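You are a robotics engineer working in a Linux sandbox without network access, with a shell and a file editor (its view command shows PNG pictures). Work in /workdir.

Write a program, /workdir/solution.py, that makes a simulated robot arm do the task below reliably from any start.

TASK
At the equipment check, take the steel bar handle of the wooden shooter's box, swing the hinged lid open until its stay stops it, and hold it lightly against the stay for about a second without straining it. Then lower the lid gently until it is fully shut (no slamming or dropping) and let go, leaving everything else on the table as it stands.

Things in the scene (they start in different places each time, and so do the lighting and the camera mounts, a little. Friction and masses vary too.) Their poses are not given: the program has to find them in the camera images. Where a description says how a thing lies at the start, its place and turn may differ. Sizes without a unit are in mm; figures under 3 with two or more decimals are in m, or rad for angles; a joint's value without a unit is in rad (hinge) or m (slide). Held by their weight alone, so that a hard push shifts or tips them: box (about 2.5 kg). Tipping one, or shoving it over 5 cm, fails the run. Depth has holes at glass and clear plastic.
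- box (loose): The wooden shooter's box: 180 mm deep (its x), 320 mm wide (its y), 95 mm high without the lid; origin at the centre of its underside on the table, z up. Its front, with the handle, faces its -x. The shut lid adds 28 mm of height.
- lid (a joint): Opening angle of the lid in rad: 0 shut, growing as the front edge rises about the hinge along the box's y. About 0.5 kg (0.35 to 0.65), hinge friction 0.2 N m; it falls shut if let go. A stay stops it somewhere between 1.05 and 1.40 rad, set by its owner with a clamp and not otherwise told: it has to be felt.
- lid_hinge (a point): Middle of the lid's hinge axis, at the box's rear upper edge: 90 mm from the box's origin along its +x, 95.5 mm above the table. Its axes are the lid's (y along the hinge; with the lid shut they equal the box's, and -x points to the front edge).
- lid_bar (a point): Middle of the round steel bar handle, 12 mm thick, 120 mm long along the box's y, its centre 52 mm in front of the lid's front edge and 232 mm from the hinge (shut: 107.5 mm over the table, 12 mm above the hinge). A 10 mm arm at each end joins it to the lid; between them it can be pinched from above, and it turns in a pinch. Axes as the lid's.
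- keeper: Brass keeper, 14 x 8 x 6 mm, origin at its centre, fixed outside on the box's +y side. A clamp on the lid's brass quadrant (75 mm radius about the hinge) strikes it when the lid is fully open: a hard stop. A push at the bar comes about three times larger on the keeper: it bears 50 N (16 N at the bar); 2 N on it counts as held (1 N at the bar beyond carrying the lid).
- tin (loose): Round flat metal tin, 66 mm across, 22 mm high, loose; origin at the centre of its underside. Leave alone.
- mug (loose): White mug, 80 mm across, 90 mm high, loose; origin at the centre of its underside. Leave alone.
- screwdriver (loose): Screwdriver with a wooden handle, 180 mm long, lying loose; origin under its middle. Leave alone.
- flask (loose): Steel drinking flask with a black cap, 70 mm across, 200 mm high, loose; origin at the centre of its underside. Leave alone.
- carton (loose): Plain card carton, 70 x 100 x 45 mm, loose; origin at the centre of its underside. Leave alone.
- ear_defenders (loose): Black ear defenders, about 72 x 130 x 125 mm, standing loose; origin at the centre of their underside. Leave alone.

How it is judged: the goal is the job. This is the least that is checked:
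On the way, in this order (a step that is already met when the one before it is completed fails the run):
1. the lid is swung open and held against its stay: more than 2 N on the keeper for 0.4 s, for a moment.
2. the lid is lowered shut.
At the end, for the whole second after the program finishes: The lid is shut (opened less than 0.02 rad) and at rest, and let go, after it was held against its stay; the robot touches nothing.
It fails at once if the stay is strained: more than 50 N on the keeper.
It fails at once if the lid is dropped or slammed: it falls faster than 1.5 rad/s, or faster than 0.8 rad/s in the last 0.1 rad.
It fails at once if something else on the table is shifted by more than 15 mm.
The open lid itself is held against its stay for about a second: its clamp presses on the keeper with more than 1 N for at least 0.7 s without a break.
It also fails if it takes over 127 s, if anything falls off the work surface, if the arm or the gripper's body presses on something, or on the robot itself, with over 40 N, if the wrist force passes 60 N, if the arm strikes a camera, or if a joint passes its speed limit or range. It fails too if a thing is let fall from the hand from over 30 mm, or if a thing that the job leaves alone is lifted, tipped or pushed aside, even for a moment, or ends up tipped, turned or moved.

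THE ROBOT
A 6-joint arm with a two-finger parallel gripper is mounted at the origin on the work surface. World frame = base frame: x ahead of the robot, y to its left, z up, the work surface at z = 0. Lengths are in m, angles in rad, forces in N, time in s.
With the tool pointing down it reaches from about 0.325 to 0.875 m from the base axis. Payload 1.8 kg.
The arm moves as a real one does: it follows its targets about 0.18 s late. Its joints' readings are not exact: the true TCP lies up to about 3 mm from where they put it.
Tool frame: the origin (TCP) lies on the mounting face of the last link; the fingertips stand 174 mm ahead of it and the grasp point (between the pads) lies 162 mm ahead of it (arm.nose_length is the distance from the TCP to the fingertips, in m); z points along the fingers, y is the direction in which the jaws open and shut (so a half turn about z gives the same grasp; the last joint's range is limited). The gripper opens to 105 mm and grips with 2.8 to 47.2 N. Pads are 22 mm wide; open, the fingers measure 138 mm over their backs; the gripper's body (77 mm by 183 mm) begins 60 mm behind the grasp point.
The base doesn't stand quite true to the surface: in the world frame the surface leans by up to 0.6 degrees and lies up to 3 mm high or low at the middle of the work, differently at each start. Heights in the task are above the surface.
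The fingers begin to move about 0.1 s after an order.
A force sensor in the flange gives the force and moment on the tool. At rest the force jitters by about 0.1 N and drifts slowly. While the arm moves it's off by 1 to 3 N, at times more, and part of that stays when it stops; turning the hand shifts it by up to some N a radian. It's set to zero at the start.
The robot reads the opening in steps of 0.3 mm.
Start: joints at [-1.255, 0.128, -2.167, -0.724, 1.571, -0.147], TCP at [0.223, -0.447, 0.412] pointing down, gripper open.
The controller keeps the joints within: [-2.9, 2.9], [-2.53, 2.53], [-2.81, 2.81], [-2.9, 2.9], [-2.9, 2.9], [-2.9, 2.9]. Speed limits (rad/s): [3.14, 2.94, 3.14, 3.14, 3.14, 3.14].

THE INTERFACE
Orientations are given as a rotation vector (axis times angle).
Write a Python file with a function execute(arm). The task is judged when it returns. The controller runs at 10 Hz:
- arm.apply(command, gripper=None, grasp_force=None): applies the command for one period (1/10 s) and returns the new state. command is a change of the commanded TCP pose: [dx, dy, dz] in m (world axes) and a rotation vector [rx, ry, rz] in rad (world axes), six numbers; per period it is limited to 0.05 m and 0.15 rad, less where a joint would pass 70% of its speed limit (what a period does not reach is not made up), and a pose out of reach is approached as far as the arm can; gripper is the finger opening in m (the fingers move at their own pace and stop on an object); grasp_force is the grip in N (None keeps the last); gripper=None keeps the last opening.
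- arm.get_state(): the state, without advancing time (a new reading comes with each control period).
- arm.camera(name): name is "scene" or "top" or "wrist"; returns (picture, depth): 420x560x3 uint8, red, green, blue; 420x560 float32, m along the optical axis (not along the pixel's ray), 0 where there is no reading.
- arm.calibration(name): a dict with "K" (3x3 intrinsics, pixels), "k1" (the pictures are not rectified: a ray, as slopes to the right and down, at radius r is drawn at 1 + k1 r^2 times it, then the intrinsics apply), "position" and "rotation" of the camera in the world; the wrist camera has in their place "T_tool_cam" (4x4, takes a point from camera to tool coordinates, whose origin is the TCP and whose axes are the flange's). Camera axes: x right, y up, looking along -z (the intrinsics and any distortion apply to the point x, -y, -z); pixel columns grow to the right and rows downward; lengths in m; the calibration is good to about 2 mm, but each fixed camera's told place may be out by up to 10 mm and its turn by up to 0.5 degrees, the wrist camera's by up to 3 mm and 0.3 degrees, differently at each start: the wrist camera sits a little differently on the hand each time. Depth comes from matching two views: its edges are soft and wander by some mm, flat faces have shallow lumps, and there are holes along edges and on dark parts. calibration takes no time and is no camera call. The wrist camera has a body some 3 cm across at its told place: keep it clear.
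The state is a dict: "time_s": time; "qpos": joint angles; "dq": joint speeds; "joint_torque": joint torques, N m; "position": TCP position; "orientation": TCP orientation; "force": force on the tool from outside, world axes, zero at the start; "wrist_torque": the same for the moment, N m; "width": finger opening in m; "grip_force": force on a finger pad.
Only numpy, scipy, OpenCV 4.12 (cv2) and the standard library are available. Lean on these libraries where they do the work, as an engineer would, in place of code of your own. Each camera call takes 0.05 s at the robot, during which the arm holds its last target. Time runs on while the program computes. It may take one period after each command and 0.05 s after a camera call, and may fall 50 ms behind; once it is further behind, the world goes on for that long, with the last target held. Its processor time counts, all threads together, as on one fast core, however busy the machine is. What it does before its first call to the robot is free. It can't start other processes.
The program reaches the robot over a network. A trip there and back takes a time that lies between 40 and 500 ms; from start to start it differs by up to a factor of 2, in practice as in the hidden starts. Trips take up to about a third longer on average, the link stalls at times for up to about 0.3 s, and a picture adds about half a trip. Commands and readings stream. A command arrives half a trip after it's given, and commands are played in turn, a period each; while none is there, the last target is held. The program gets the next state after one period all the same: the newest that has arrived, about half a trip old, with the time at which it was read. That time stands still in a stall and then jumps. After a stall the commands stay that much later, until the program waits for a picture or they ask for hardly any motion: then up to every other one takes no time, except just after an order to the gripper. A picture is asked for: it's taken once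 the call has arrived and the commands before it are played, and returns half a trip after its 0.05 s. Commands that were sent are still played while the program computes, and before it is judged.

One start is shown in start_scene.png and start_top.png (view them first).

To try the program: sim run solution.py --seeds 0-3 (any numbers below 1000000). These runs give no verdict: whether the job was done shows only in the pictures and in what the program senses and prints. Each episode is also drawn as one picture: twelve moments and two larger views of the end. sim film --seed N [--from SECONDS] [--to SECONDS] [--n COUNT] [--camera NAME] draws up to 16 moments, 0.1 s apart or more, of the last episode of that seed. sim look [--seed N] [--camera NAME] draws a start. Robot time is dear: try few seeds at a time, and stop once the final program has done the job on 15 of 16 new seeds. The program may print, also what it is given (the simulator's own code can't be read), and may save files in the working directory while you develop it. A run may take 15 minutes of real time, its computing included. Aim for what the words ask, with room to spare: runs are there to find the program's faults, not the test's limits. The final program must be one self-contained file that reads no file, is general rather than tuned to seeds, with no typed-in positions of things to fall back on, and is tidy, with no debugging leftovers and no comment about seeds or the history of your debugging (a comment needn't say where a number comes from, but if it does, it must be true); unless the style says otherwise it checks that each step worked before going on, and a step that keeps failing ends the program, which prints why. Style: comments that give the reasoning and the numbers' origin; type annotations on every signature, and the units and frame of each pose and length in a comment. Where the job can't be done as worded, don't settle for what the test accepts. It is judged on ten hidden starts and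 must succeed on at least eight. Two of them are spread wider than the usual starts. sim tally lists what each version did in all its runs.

View /workdir/start_scene.png

View /workdir/start_top.png

```bash
cd /workdir; ls -la; sim --help; sim run --help; sim look --help; sim film --help; nproc; python3 -c "import matplotlib; print(1)"
```

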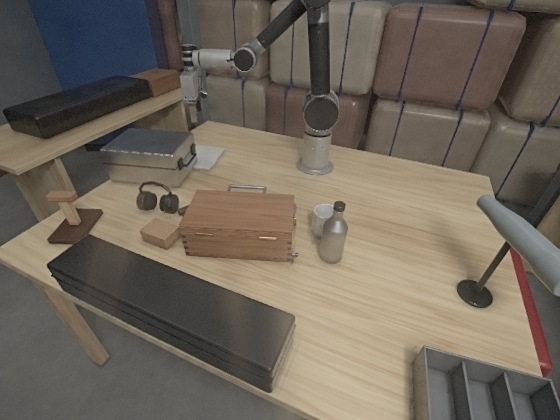

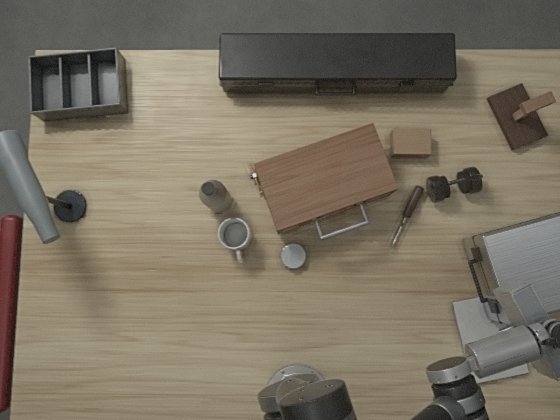

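```text
total 632
drwxr-xr-x  3 agent agent   4096 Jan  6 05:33 .
drwxr-xr-x 23 root  root    4096 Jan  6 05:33 ..
drwxr-xr-x  2 agent agent   4096 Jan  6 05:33 pics
-rw-r--r--  1 agent agent 316079 Jan  1  1970 start_scene.png
-rw-r--r--  1 agent agent 312656 Jan  1  1970 start_top.png
usage: sim [-h] {run,look,film,tally} ...

positional arguments:
  {run,look,film,tally}

options:
  -h, --help            show this help message and exit
usage: sim run [-h] [--seeds SEEDS] [--film] program

positional arguments:
  program

options:
  -h, --help     show this help message and exit
  --seeds SEEDS
  --film
usage: sim look [-h] [--seed SEED] [--camera CAMERA]

options:
  -h, --help       show this help message and exit
  --seed SEED
  --camera CAMERA
usage: sim film [-h] [--seed SEED] [--from START] [--to STOP] [--n N]
                [--camera CAMERA]

options:
  -h, --help       show this help message and exit
  --seed SEED
  --from START
  --to STOP
  --n N
  --camera CAMERA
4
Traceback (most recent call last):
  File "<string>", line 1, in <module>
    import matplotlib; print(1)
    ^^^^^^^^^^^^^^^^^
ModuleNotFoundError: No module named 'matplotlib'
```

```bash
cd /workdir; mkdir -p dev; cat > dev/cap.py <<'E'
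import numpy as np, pickle, time
def execute(arm):
    d={}
    s=arm.get_state(); print(s)
    for n in ("scene","top","wrist"):
        d[n]=(arm.camera(n),arm.calibration(n)); print(n,d[n][1], arm.get_state()['time_s'])
    d['s']=arm.get_state()
    print([a for a in dir(arm) if not a.startswith('_')], arm.nose_length)
    pickle.dump(d,open('/workdir/dev/cap_%d.pkl'%(int(abs(d['top'][1]['position'][0])*1e6)),'wb'))
E
sim run dev/cap.py --seeds 0-1; for i in 2 3 4 5 6 7; do sim look --seed $i --camera top; done; ls dev pics
```

```text
seed 0: ran (3.28 s)
  peaks (forces smoothed over 0.04 s; joint_speed as a share of its limit): {'wrist_N': 0.01, 'joint_speed': 0.0}
  printed:
    {'time_s': 0.0, 'qpos': array([-1.25469989,  0.12880261, -2.16789323, -0.72374095,  1.57080061,
           -0.14670464]), 'dq': array([ 0.00111607, -0.00097066, -0.00288572, -0.00186869, -0.00260013,
           -0.00025993]), 'joint_torque': array([-2.94180840e-02, -2.53587664e+01,  1.27457382e+01, -3.32901465e+00,
           -7.40350840e-03,  1.37658664e-02]), 'position': array([ 0.2231758 , -0.44720828,  0.41158392]), 'orientation': array([-2.67051174e+00,  1.65202952e+00,  2.58632180e-03]), 'force': array([0., 0., 0.]), 'wrist_torque': array([-4.76335004e-05, -6.70218568e-04,  4.05422182e-04]), 'grip_force': 0.0, 'width': 0.105462}
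    scene {'K': array([[295.02082643,   0.        , 277.87459846],
           [  0.        , 295.02082643, 206.65366114],
           [  0.        ,   0.        ,   1.        ]]), 'k1': -0.02959341360670742, 'position': array([1.16270317, 0.27488329, 0.69483622]), 'rotation': array([0.58822227, 0.82397116, 1.80236238])} 0.4583
    top {'K': array([[529.68858917,   0.        , 276.82536808],
           [  0.        , 529.68858917, 198.53670549],
           [  0.        ,   0.        ,   1.        ]]), 'k1': -0.0031680182905070124, 'position': array([0.34109691, 0.02306279, 1.42494718]), 'rotation': array([ 0.09804617, -0.08829641, -1.56093664])} 1.1167
    wrist {'K': array([[407.02168317,   0.        , 276.98135334],
           [  0.        , 407.02168317, 210.07999511],
           [  0.        ,   0.        ,   1.        ]]), 'k1': -0.1058093097698581, 'T_tool_cam': array([[ 5.90837784e-04,  9.66389984e-01,  2.57079849e-01,
             7.06198645e-02],
           [ 9.99999797e-01, -5.09987179e-04, -3.81170138e-04,
            -2.13289516e-02],
           [-2.37251576e-04,  2.57080022e-01, -9.66390090e-01,
             2.01470191e-02],
           [ 0.00000000e+00,  0.00000000e+00,  0.00000000e+00,
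             1.00000000e+00]])} 1.7833
    ['MotionError', 'apply', 'calibration', 'camera', 'get_state', 'nose_length'] 0.174
seed 1: ran (3.12 s)
  peaks (forces smoothed over 0.04 s; joint_speed as a share of its limit): {'wrist_N': 0.01, 'joint_speed': 0.0}
  printed:
    {'time_s': 0.0, 'qpos': array([-1.2547042 ,  0.1288076 , -2.1678942 , -0.72374307,  1.57079667,
           -0.14669878]), 'dq': array([-0.00048622,  0.00071994, -0.00292043,  0.00050466,  0.00314464,
            0.00264205]), 'joint_torque': array([  0.1613961 , -16.68218106,  19.28272858,  -3.32173983,
             0.03906703,   0.03223249]), 'position': array([ 0.22317387, -0.44720979,  0.41158146]), 'orientation': array([-2.67050379e+00,  1.65204338e+00,  2.59489461e-03]), 'force': array([0., 0., 0.]), 'wrist_torque': array([0.00776821, 0.00517851, 0.00292715]), 'grip_force': 0.0, 'width': 0.105462}
    scene {'K': array([[295.02082643,   0.        , 277.87459846],
           [  0.        , 295.02082643, 206.65366114],
           [  0.        ,   0.        ,   1.        ]]), 'k1': -0.02959341360670742, 'position': array([1.15413286, 0.30103907, 0.68187873]), 'rotation': array([0.53781898, 0.83238274, 1.82832358])} 0.425
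    top {'K': array([[529.68858917,   0.        , 276.82536808],
           [  0.        , 529.68858917, 198.53670549],
           [  0.        ,   0.        ,   1.        ]]), 'k1': -0.0031680182905070124, 'position': array([0.34686458, 0.0539471 , 1.40218601]), 'rotation': array([ 0.07511463, -0.10455877, -1.55319402])} 1.025
    wrist {'K': array([[407.02168317,   0.        , 276.98135334],
           [  0.        , 407.02168317, 210.07999511],
           [  0.        ,   0.        ,   1.        ]]), 'k1': -0.1058093097698581, 'T_tool_cam': array([[ 5.90837784e-04,  9.66389984e-01,  2.57079849e-01,
             7.06198841e-02],
           [ 9.99999797e-01, -5.09987179e-04, -3.81170138e-04,
            -2.13292506e-02],
           [-2.37251576e-04,  2.57080022e-01, -9.66390090e-01,
             2.01481927e-02],
           [ 0.00000000e+00,  0.00000000e+00,  0.00000000e+00,
             1.00000000e+00]])} 1.6333
    ['MotionError', 'apply', 'calibration', 'camera', 'get_state', 'nose_length'] 0.174
2 run
picture: /workdir/pics/look_1.png
picture: /workdir/pics/look_2.png
picture: /workdir/pics/look_3.png
picture: /workdir/pics/look_4.png
picture: /workdir/pics/look_5.png
picture: /workdir/pics/look_6.png
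dev:
cap.py
cap_341096.pkl
cap_346864.pkl

pics:
look_1.png
look_2.png
look_3.png
look_4.png
look_5.png
look_6.png
```

```bash
cd /workdir; for i in 8 9 10 11 12 13; do sim look --seed $i --camera top >/dev/null; done; python3 -c "
import cv2,numpy as np,pickle
im=[cv2.imread('pics/look_%d.png'%i) for i in range(1,13)]
print(im[0].shape)
im=[cv2.resize(i,(560,420)) for i in im]
cv2.imwrite('dev/m.png',np.vstack([np.hstack(im[k:k+3]) for k in (0,3,6,9)]))
d=pickle.load(open('dev/cap_341096.pkl','rb'))
rows=[]
for n in ('scene','top','wrist'):
    p,z=d[n][0]
    lo,hi=np.percentile(z[z>0],[3,80])
    c=cv2.applyColorMap(np.uint8(np.clip((z-lo)/(hi-lo),0,1)*255),cv2.COLORMAP_TURBO);c[z==0]=0
    rows.append(np.hstack([p[...,::-1],c]))
cv2.imwrite('dev/d.png',np.vstack(rows))
"
```

View /workdir/dev/m.png

View /workdir/dev/d.png

```text
(420, 560, 3)
```

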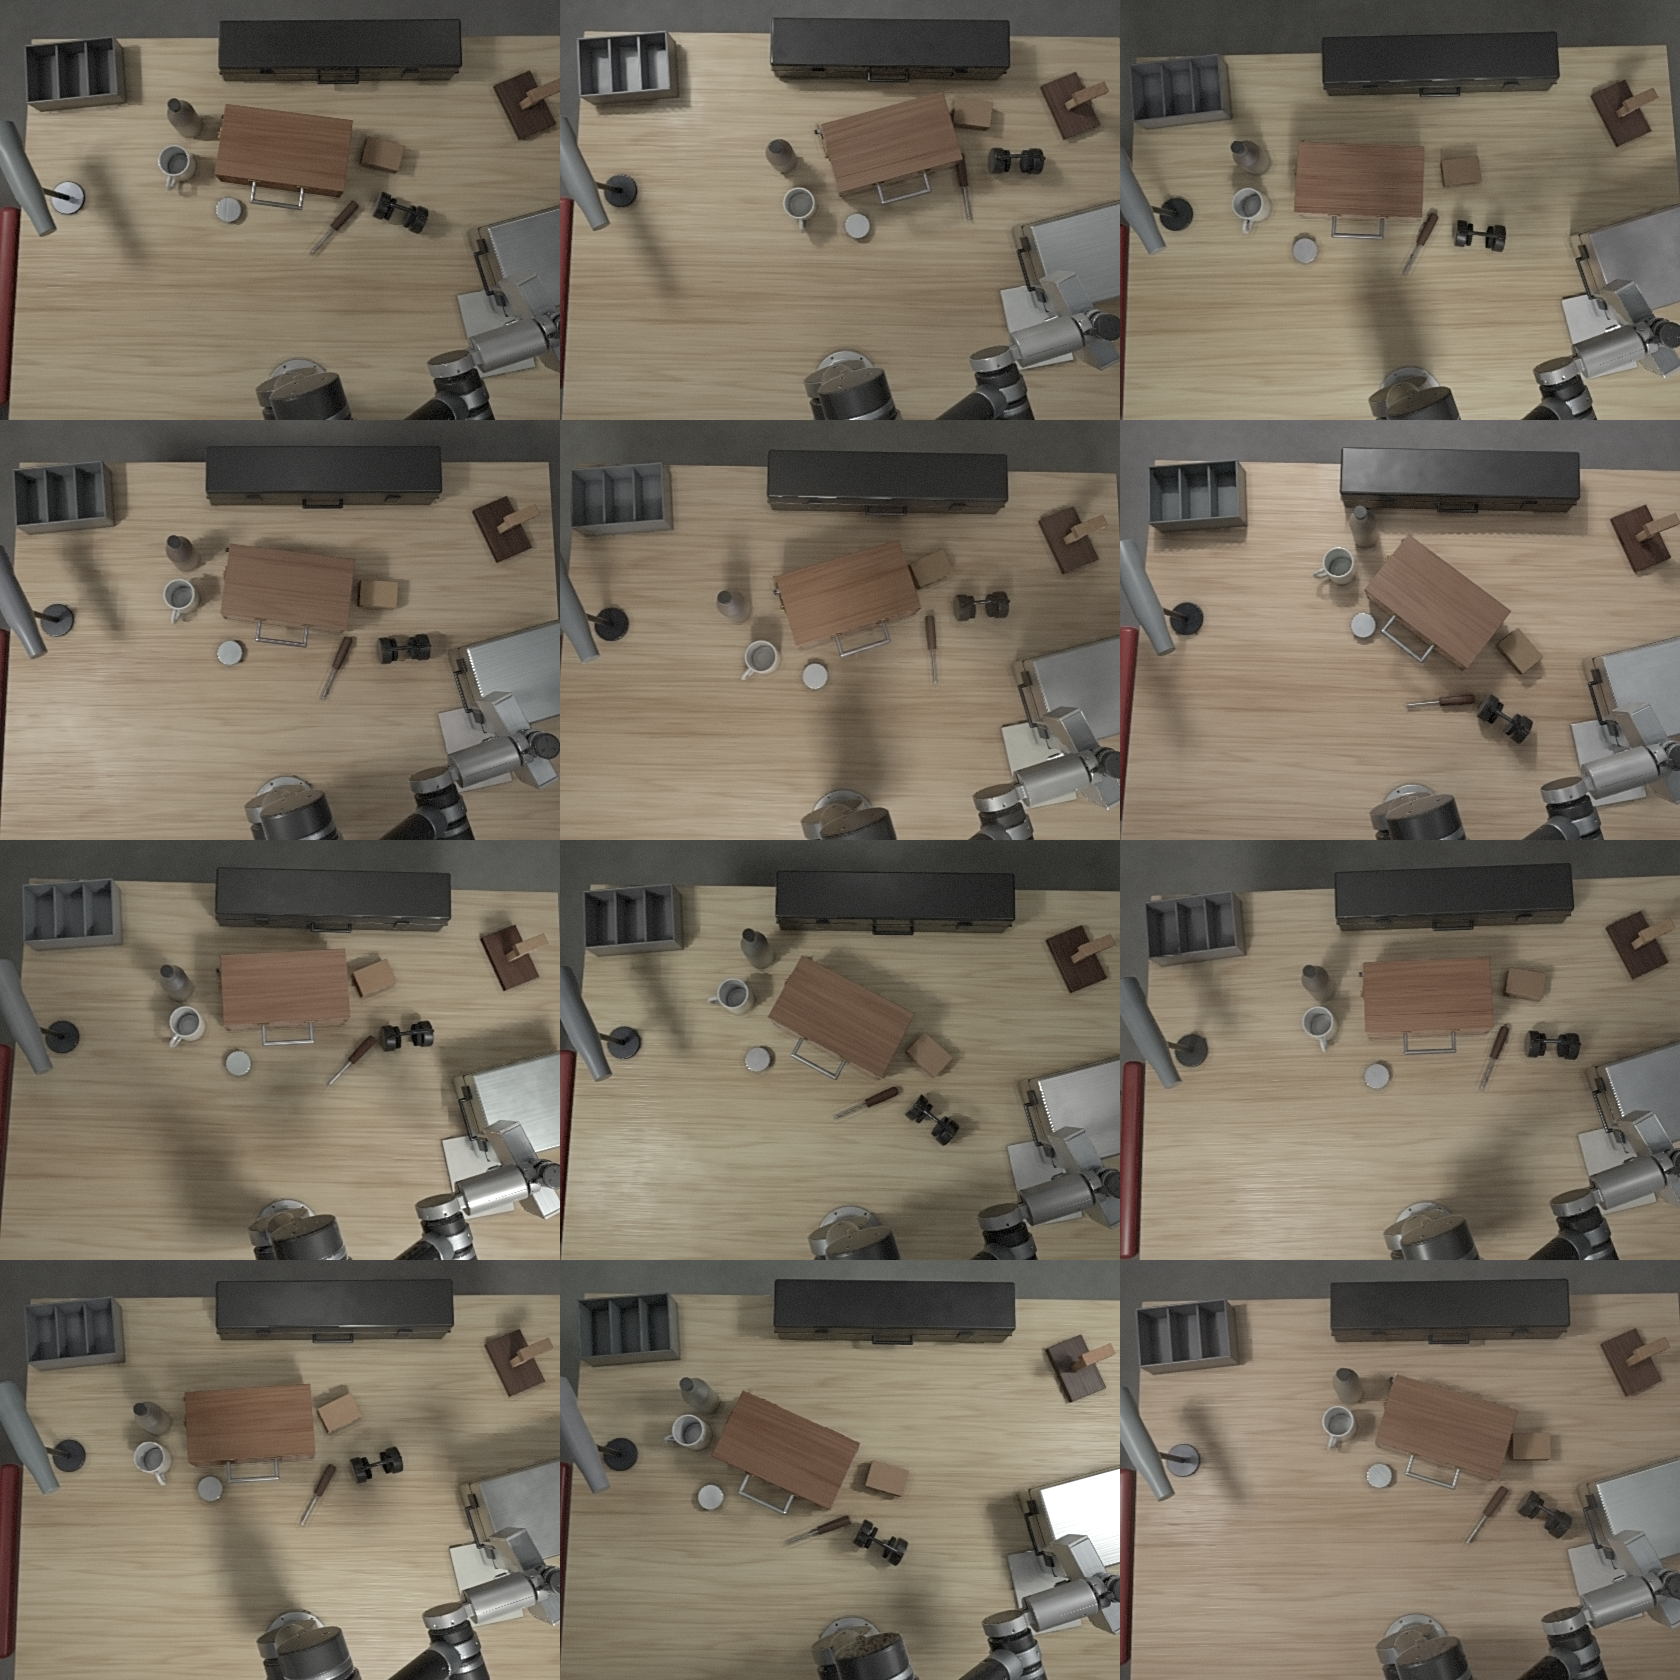

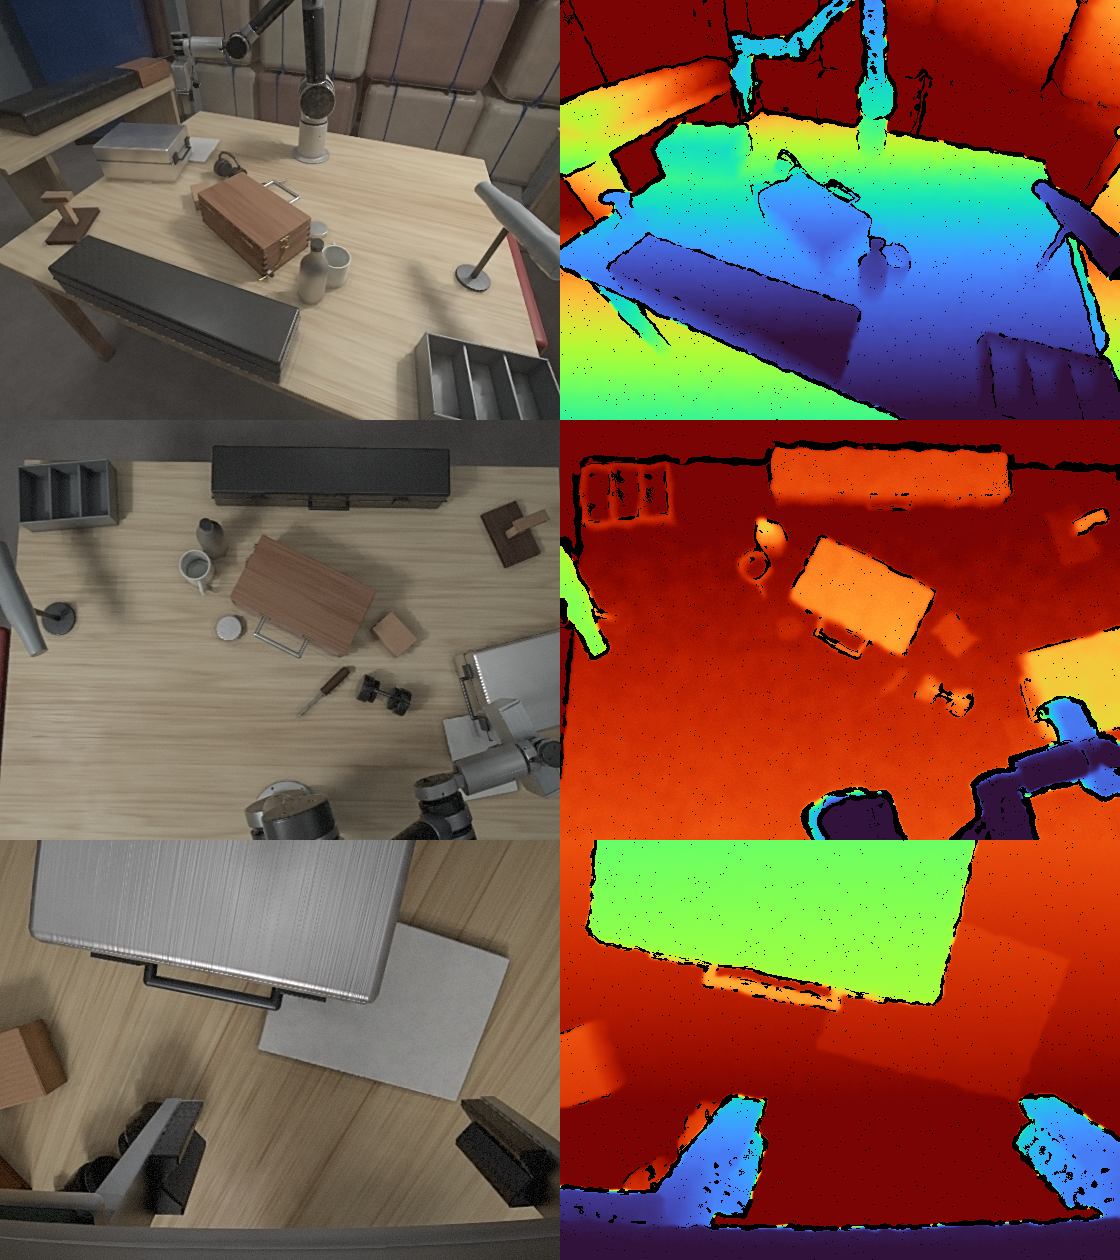

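```bash
cd /workdir; cat > dev/base.py <<'E'
import numpy as np, cv2, pickle
from scipy.spatial.transform import Rotation as Rot
def cloud(depth,cal,R,p):
    K=cal['K']; v,u=np.mgrid[:depth.shape[0],:depth.shape[1]]
    xd=(u-K[0,2])/K[0,0]; yd=(v-K[1,2])/K[1,1]; x,y=xd,yd
    for _ in range(6):
        f=1+cal['k1']*(x*x+y*y); x,y=xd/f,yd/f
    P=np.stack([x*depth,-y*depth,-depth],-1)@R.T+p
    P[depth<=0]=np.nan
    return P
def plane(P,tol):
    A=np.c_[P[:,:2],np.ones(len(P))]; c=np.array([0,0,np.median(P[:,2])])
    for t in (4*tol,2*tol,tol,tol):
        k=np.abs(P[:,2]-A@c)<t; c=np.linalg.lstsq(A[k],P[k,2],rcond=None)[0]
    return c
def coarse(depth,cal):
    P=cloud(depth,cal,Rot.from_rotvec(cal['rotation']).as_matrix(),cal['position'])
    Q=P[::3,::3].reshape(-1,3); Q=Q[(np.abs(Q[:,2])<.04)]
    c=plane(Q,.005)
    h=P[...,2]-P[...,:2]@c[:2]-c[2]
    m=(np.abs(h-.123)<.012).astype(np.uint8)
    m=cv2.morphologyEx(m,cv2.MORPH_CLOSE,np.ones((3,3),np.uint8))
    m=cv2.morphologyEx(m,cv2.MORPH_OPEN,np.ones((9,9),np.uint8))
    n,l=cv2.connectedComponents(m); best=None
    for i in range(1,n):
        q=P[(l==i)&np.isfinite(h)]
        if len(q)<500: continue
        ce,(a,b),ang=cv2.minAreaRect(q[:,:2].astype(np.float32))
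        if a>b: a,b,ang=b,a,ang+90
        e=abs(a-.18)+abs(b-.32)
        print('cand',np.round(ce,4),round(a,4),round(b,4),round(ang,2))
        if best is None or e<best[0]: best=(e,np.array(ce),np.radians(ang))
    _,ce,yaw=best
    if np.cos(yaw)<0: yaw-=np.pi*np.sign(yaw)
    print('table',c,'box',ce,np.degrees(yaw))
    return ce,yaw,c
def down(a): return Rot.from_euler('z',a)*Rot.from_euler('x',np.pi)
class H:
    def __init__(s,arm):
        s.arm=arm; s.s=arm.get_state(); s.p=s.s['position'].copy(); s.R=Rot.from_rotvec(s.s['orientation']); s.log=[]; s.tag=''
    def step(s,p=None,R=None,**k):
        p=s.p if p is None else p; R=s.R if R is None else R
        s.s=s.arm.apply(np.r_[p-s.p,(R*s.R.inv()).as_rotvec()],**k); s.p=p.copy(); s.R=R
        s.log.append((s.tag,s.p,s.s)); return s.s
    def move(s,p,R=None,v=.2,**k):
        R=s.R if R is None else R; p0,R0=s.p,s.R; w=(R*R0.inv()).as_rotvec()
        n=int(max(3,np.ceil(15.7*max(np.linalg.norm(p-p0)/v,np.linalg.norm(w)/.9))))
        for i in range(1,n+1):
            f=.5-.5*np.cos(np.pi*i/n); s.step(p0+f*(p-p0),Rot.from_rotvec(f*w)*R0,**k); k={}
    def wait(s,n,**k):
        for i in range(n): s.step(**k); k={}
E
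cat dev/base.py > dev/t1.py; cat >> dev/t1.py <<'E'
def execute(arm):
    h=H(arm); top=arm.camera('top'); cal=arm.calibration('top')
    ce,yaw,c=coarse(top[1],cal)
    ex=np.array([np.cos(yaw),np.sin(yaw),0]); ey=np.array([-ex[1],ex[0],0]); o=np.r_[ce,0]
    D=dict(top=top,cal=cal,wcal=arm.calibration('wrist'),co=(ce,yaw,c),v=[])
    h.move(np.r_[h.p[:2],.48])
    for (x,y,z,a,g) in [(-.09,0,.48,0,.105),(-.10,0,.46,-np.pi/2,.105),(-.142,0,.35,-np.pi/2,.04)]:
        h.move(o+x*ex+y*ey+[0,0,z],down(yaw+a),gripper=g); h.wait(10)
        D['v'].append((arm.camera('wrist'),arm.get_state())); s=arm.get_state()
        print(s['time_s'],s['qpos'].round(2),(s['position']-h.p).round(4),s['force'].round(2),s['wrist_torque'].round(3))
    D['log']=h.log
    pickle.dump(D,open('/workdir/dev/v_%d.pkl'%(cal['position'][0]*1e6),'wb'))
E
sim run dev/t1.py --seeds 0-2; ls dev; python3 -c "
import cv2,numpy as np,pickle,glob
rows=[]
for f in sorted(glob.glob('dev/v_*'))[:2]:
  d=pickle.load(open(f,'rb'));a=[];b=[]
  for (p,z),s in d['v']:
    lo,hi=np.percentile(z[z>0],[10,90])
    c=cv2.applyColorMap(np.uint8(np.clip((z-lo)/(hi-lo),0,1)*255),cv2.COLORMAP_TURBO);c[z==0]=0
    a.append(p[...,::-1]);b.append(c)
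  rows+=[np.hstack(a),np.hstack(b)]
cv2.imwrite('dev/d.png',np.vstack(rows))
"
```

View /workdir/dev/d.png

```text
seed 0: ran (15.6 s, 0.05 s of it while the program computed)
  peaks (forces smoothed over 0.04 s; joint_speed as a share of its limit): {'wrist_N': 0.89, 'joint_speed': 0.28}
  printed:
    cand [0.8781 0.009 ] 0.0579 0.1053 131.72
    cand [ 0.8668 -0.136 ] 0.0721 0.1178 45.29
    cand [ 0.8734 -0.2418] 0.0994 0.109 87.03
    cand [ 0.5585 -0.0293] 0.1827 0.3099 153.75
    table [-0.00404946  0.00523315  0.01268104] box [ 0.55849892 -0.02925049] -26.252437591552727
    6.9667 [-0.13 -0.04 -2.09 -0.48  1.57  0.33] [ 0.0001 -0.0002  0.0009] [-7.77 -1.34 -0.34] [-0.033  0.257  0.049]
    11.4333 [-0.12 -0.04 -2.16 -0.55  1.57  1.9 ] [ 0.0001 -0.0002  0.0009] [ 8.25 -5.43  0.5 ] [-0.211 -0.265  0.015]
    14.1 [-0.09  0.14 -2.45 -1.02  1.57  1.94] [ 0.0001 -0.0002  0.0006] [ 7.64 -5.8   0.77] [-0.209 -0.254  0.013]
seed 1: ran (16.13 s)
  peaks (forces smoothed over 0.04 s; joint_speed as a share of its limit): {'wrist_N': 0.75, 'joint_speed': 0.28}
  printed:
    cand [0.6143 0.0989] 0.1789 0.3095 176.05
    table [-0.0091746   0.00658141  0.00932384] box [0.61432898 0.0989427 ] -3.9481811523437518
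    7.6333 [ 0.06  0.1  -1.94 -0.47  1.57  0.13] [ 0.0001 -0.0002  0.0009] [3.23 7.21 0.17] [ 0.047 -0.023  0.127]
    12.0417 [ 0.06  0.1  -2.01 -0.54  1.57  1.7 ] [ 0.0001 -0.0002  0.0009] [-2.9  -1.66  0.35] [-0.007  0.026 -0.037]
    14.65 [ 0.07  0.25 -2.3  -0.97  1.57  1.71] [ 0.0001 -0.0002  0.0006] [-3.5  -1.62  0.3 ] [-0.007  0.022 -0.05 ]
seed 2: ran (15.59 s, 0.05 s of it while the program computed)
  peaks (forces smoothed over 0.04 s; joint_speed as a share of its limit): {'wrist_N': 0.89, 'joint_speed': 0.28}
  printed:
    cand [0.8731 0.1086] 0.0825 0.1683 0.77
    cand [0.6161 0.041 ] 0.1802 0.318 173.08
    table [0.00342133 0.00884204 0.00586264] box [0.61613685 0.04103419] -6.916000366210936
    7.2 [-0.04  0.09 -1.96 -0.48  1.57  0.08] [ 0.0001 -0.0002  0.0009] [0.   1.86 0.22] [-0.012 -0.007  0.002]
    11.5583 [-0.04  0.09 -2.02 -0.54  1.57  1.65] [ 0.0001 -0.0002  0.0009] [-0.79 -1.32  0.3 ] [ 0.007 -0.005  0.028]
    14.125 [-0.03  0.23 -2.32 -0.98  1.57  1.66] [ 0.0001 -0.0002  0.0005] [-1.12 -1.66 -0.28] [0.008 0.009 0.027]
seed 0 drawn, picture: /workdir/pics/film_5_0.png
seed 1 drawn, picture: /workdir/pics/film_5_1.png
seed 2 drawn, picture: /workdir/pics/film_5_2.png
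3 run
base.py
cap.py
cap_341096.pkl
cap_346864.pkl
d.png
m.png
t1.py
v_334105.pkl
v_341096.pkl
v_346864.pkl
```

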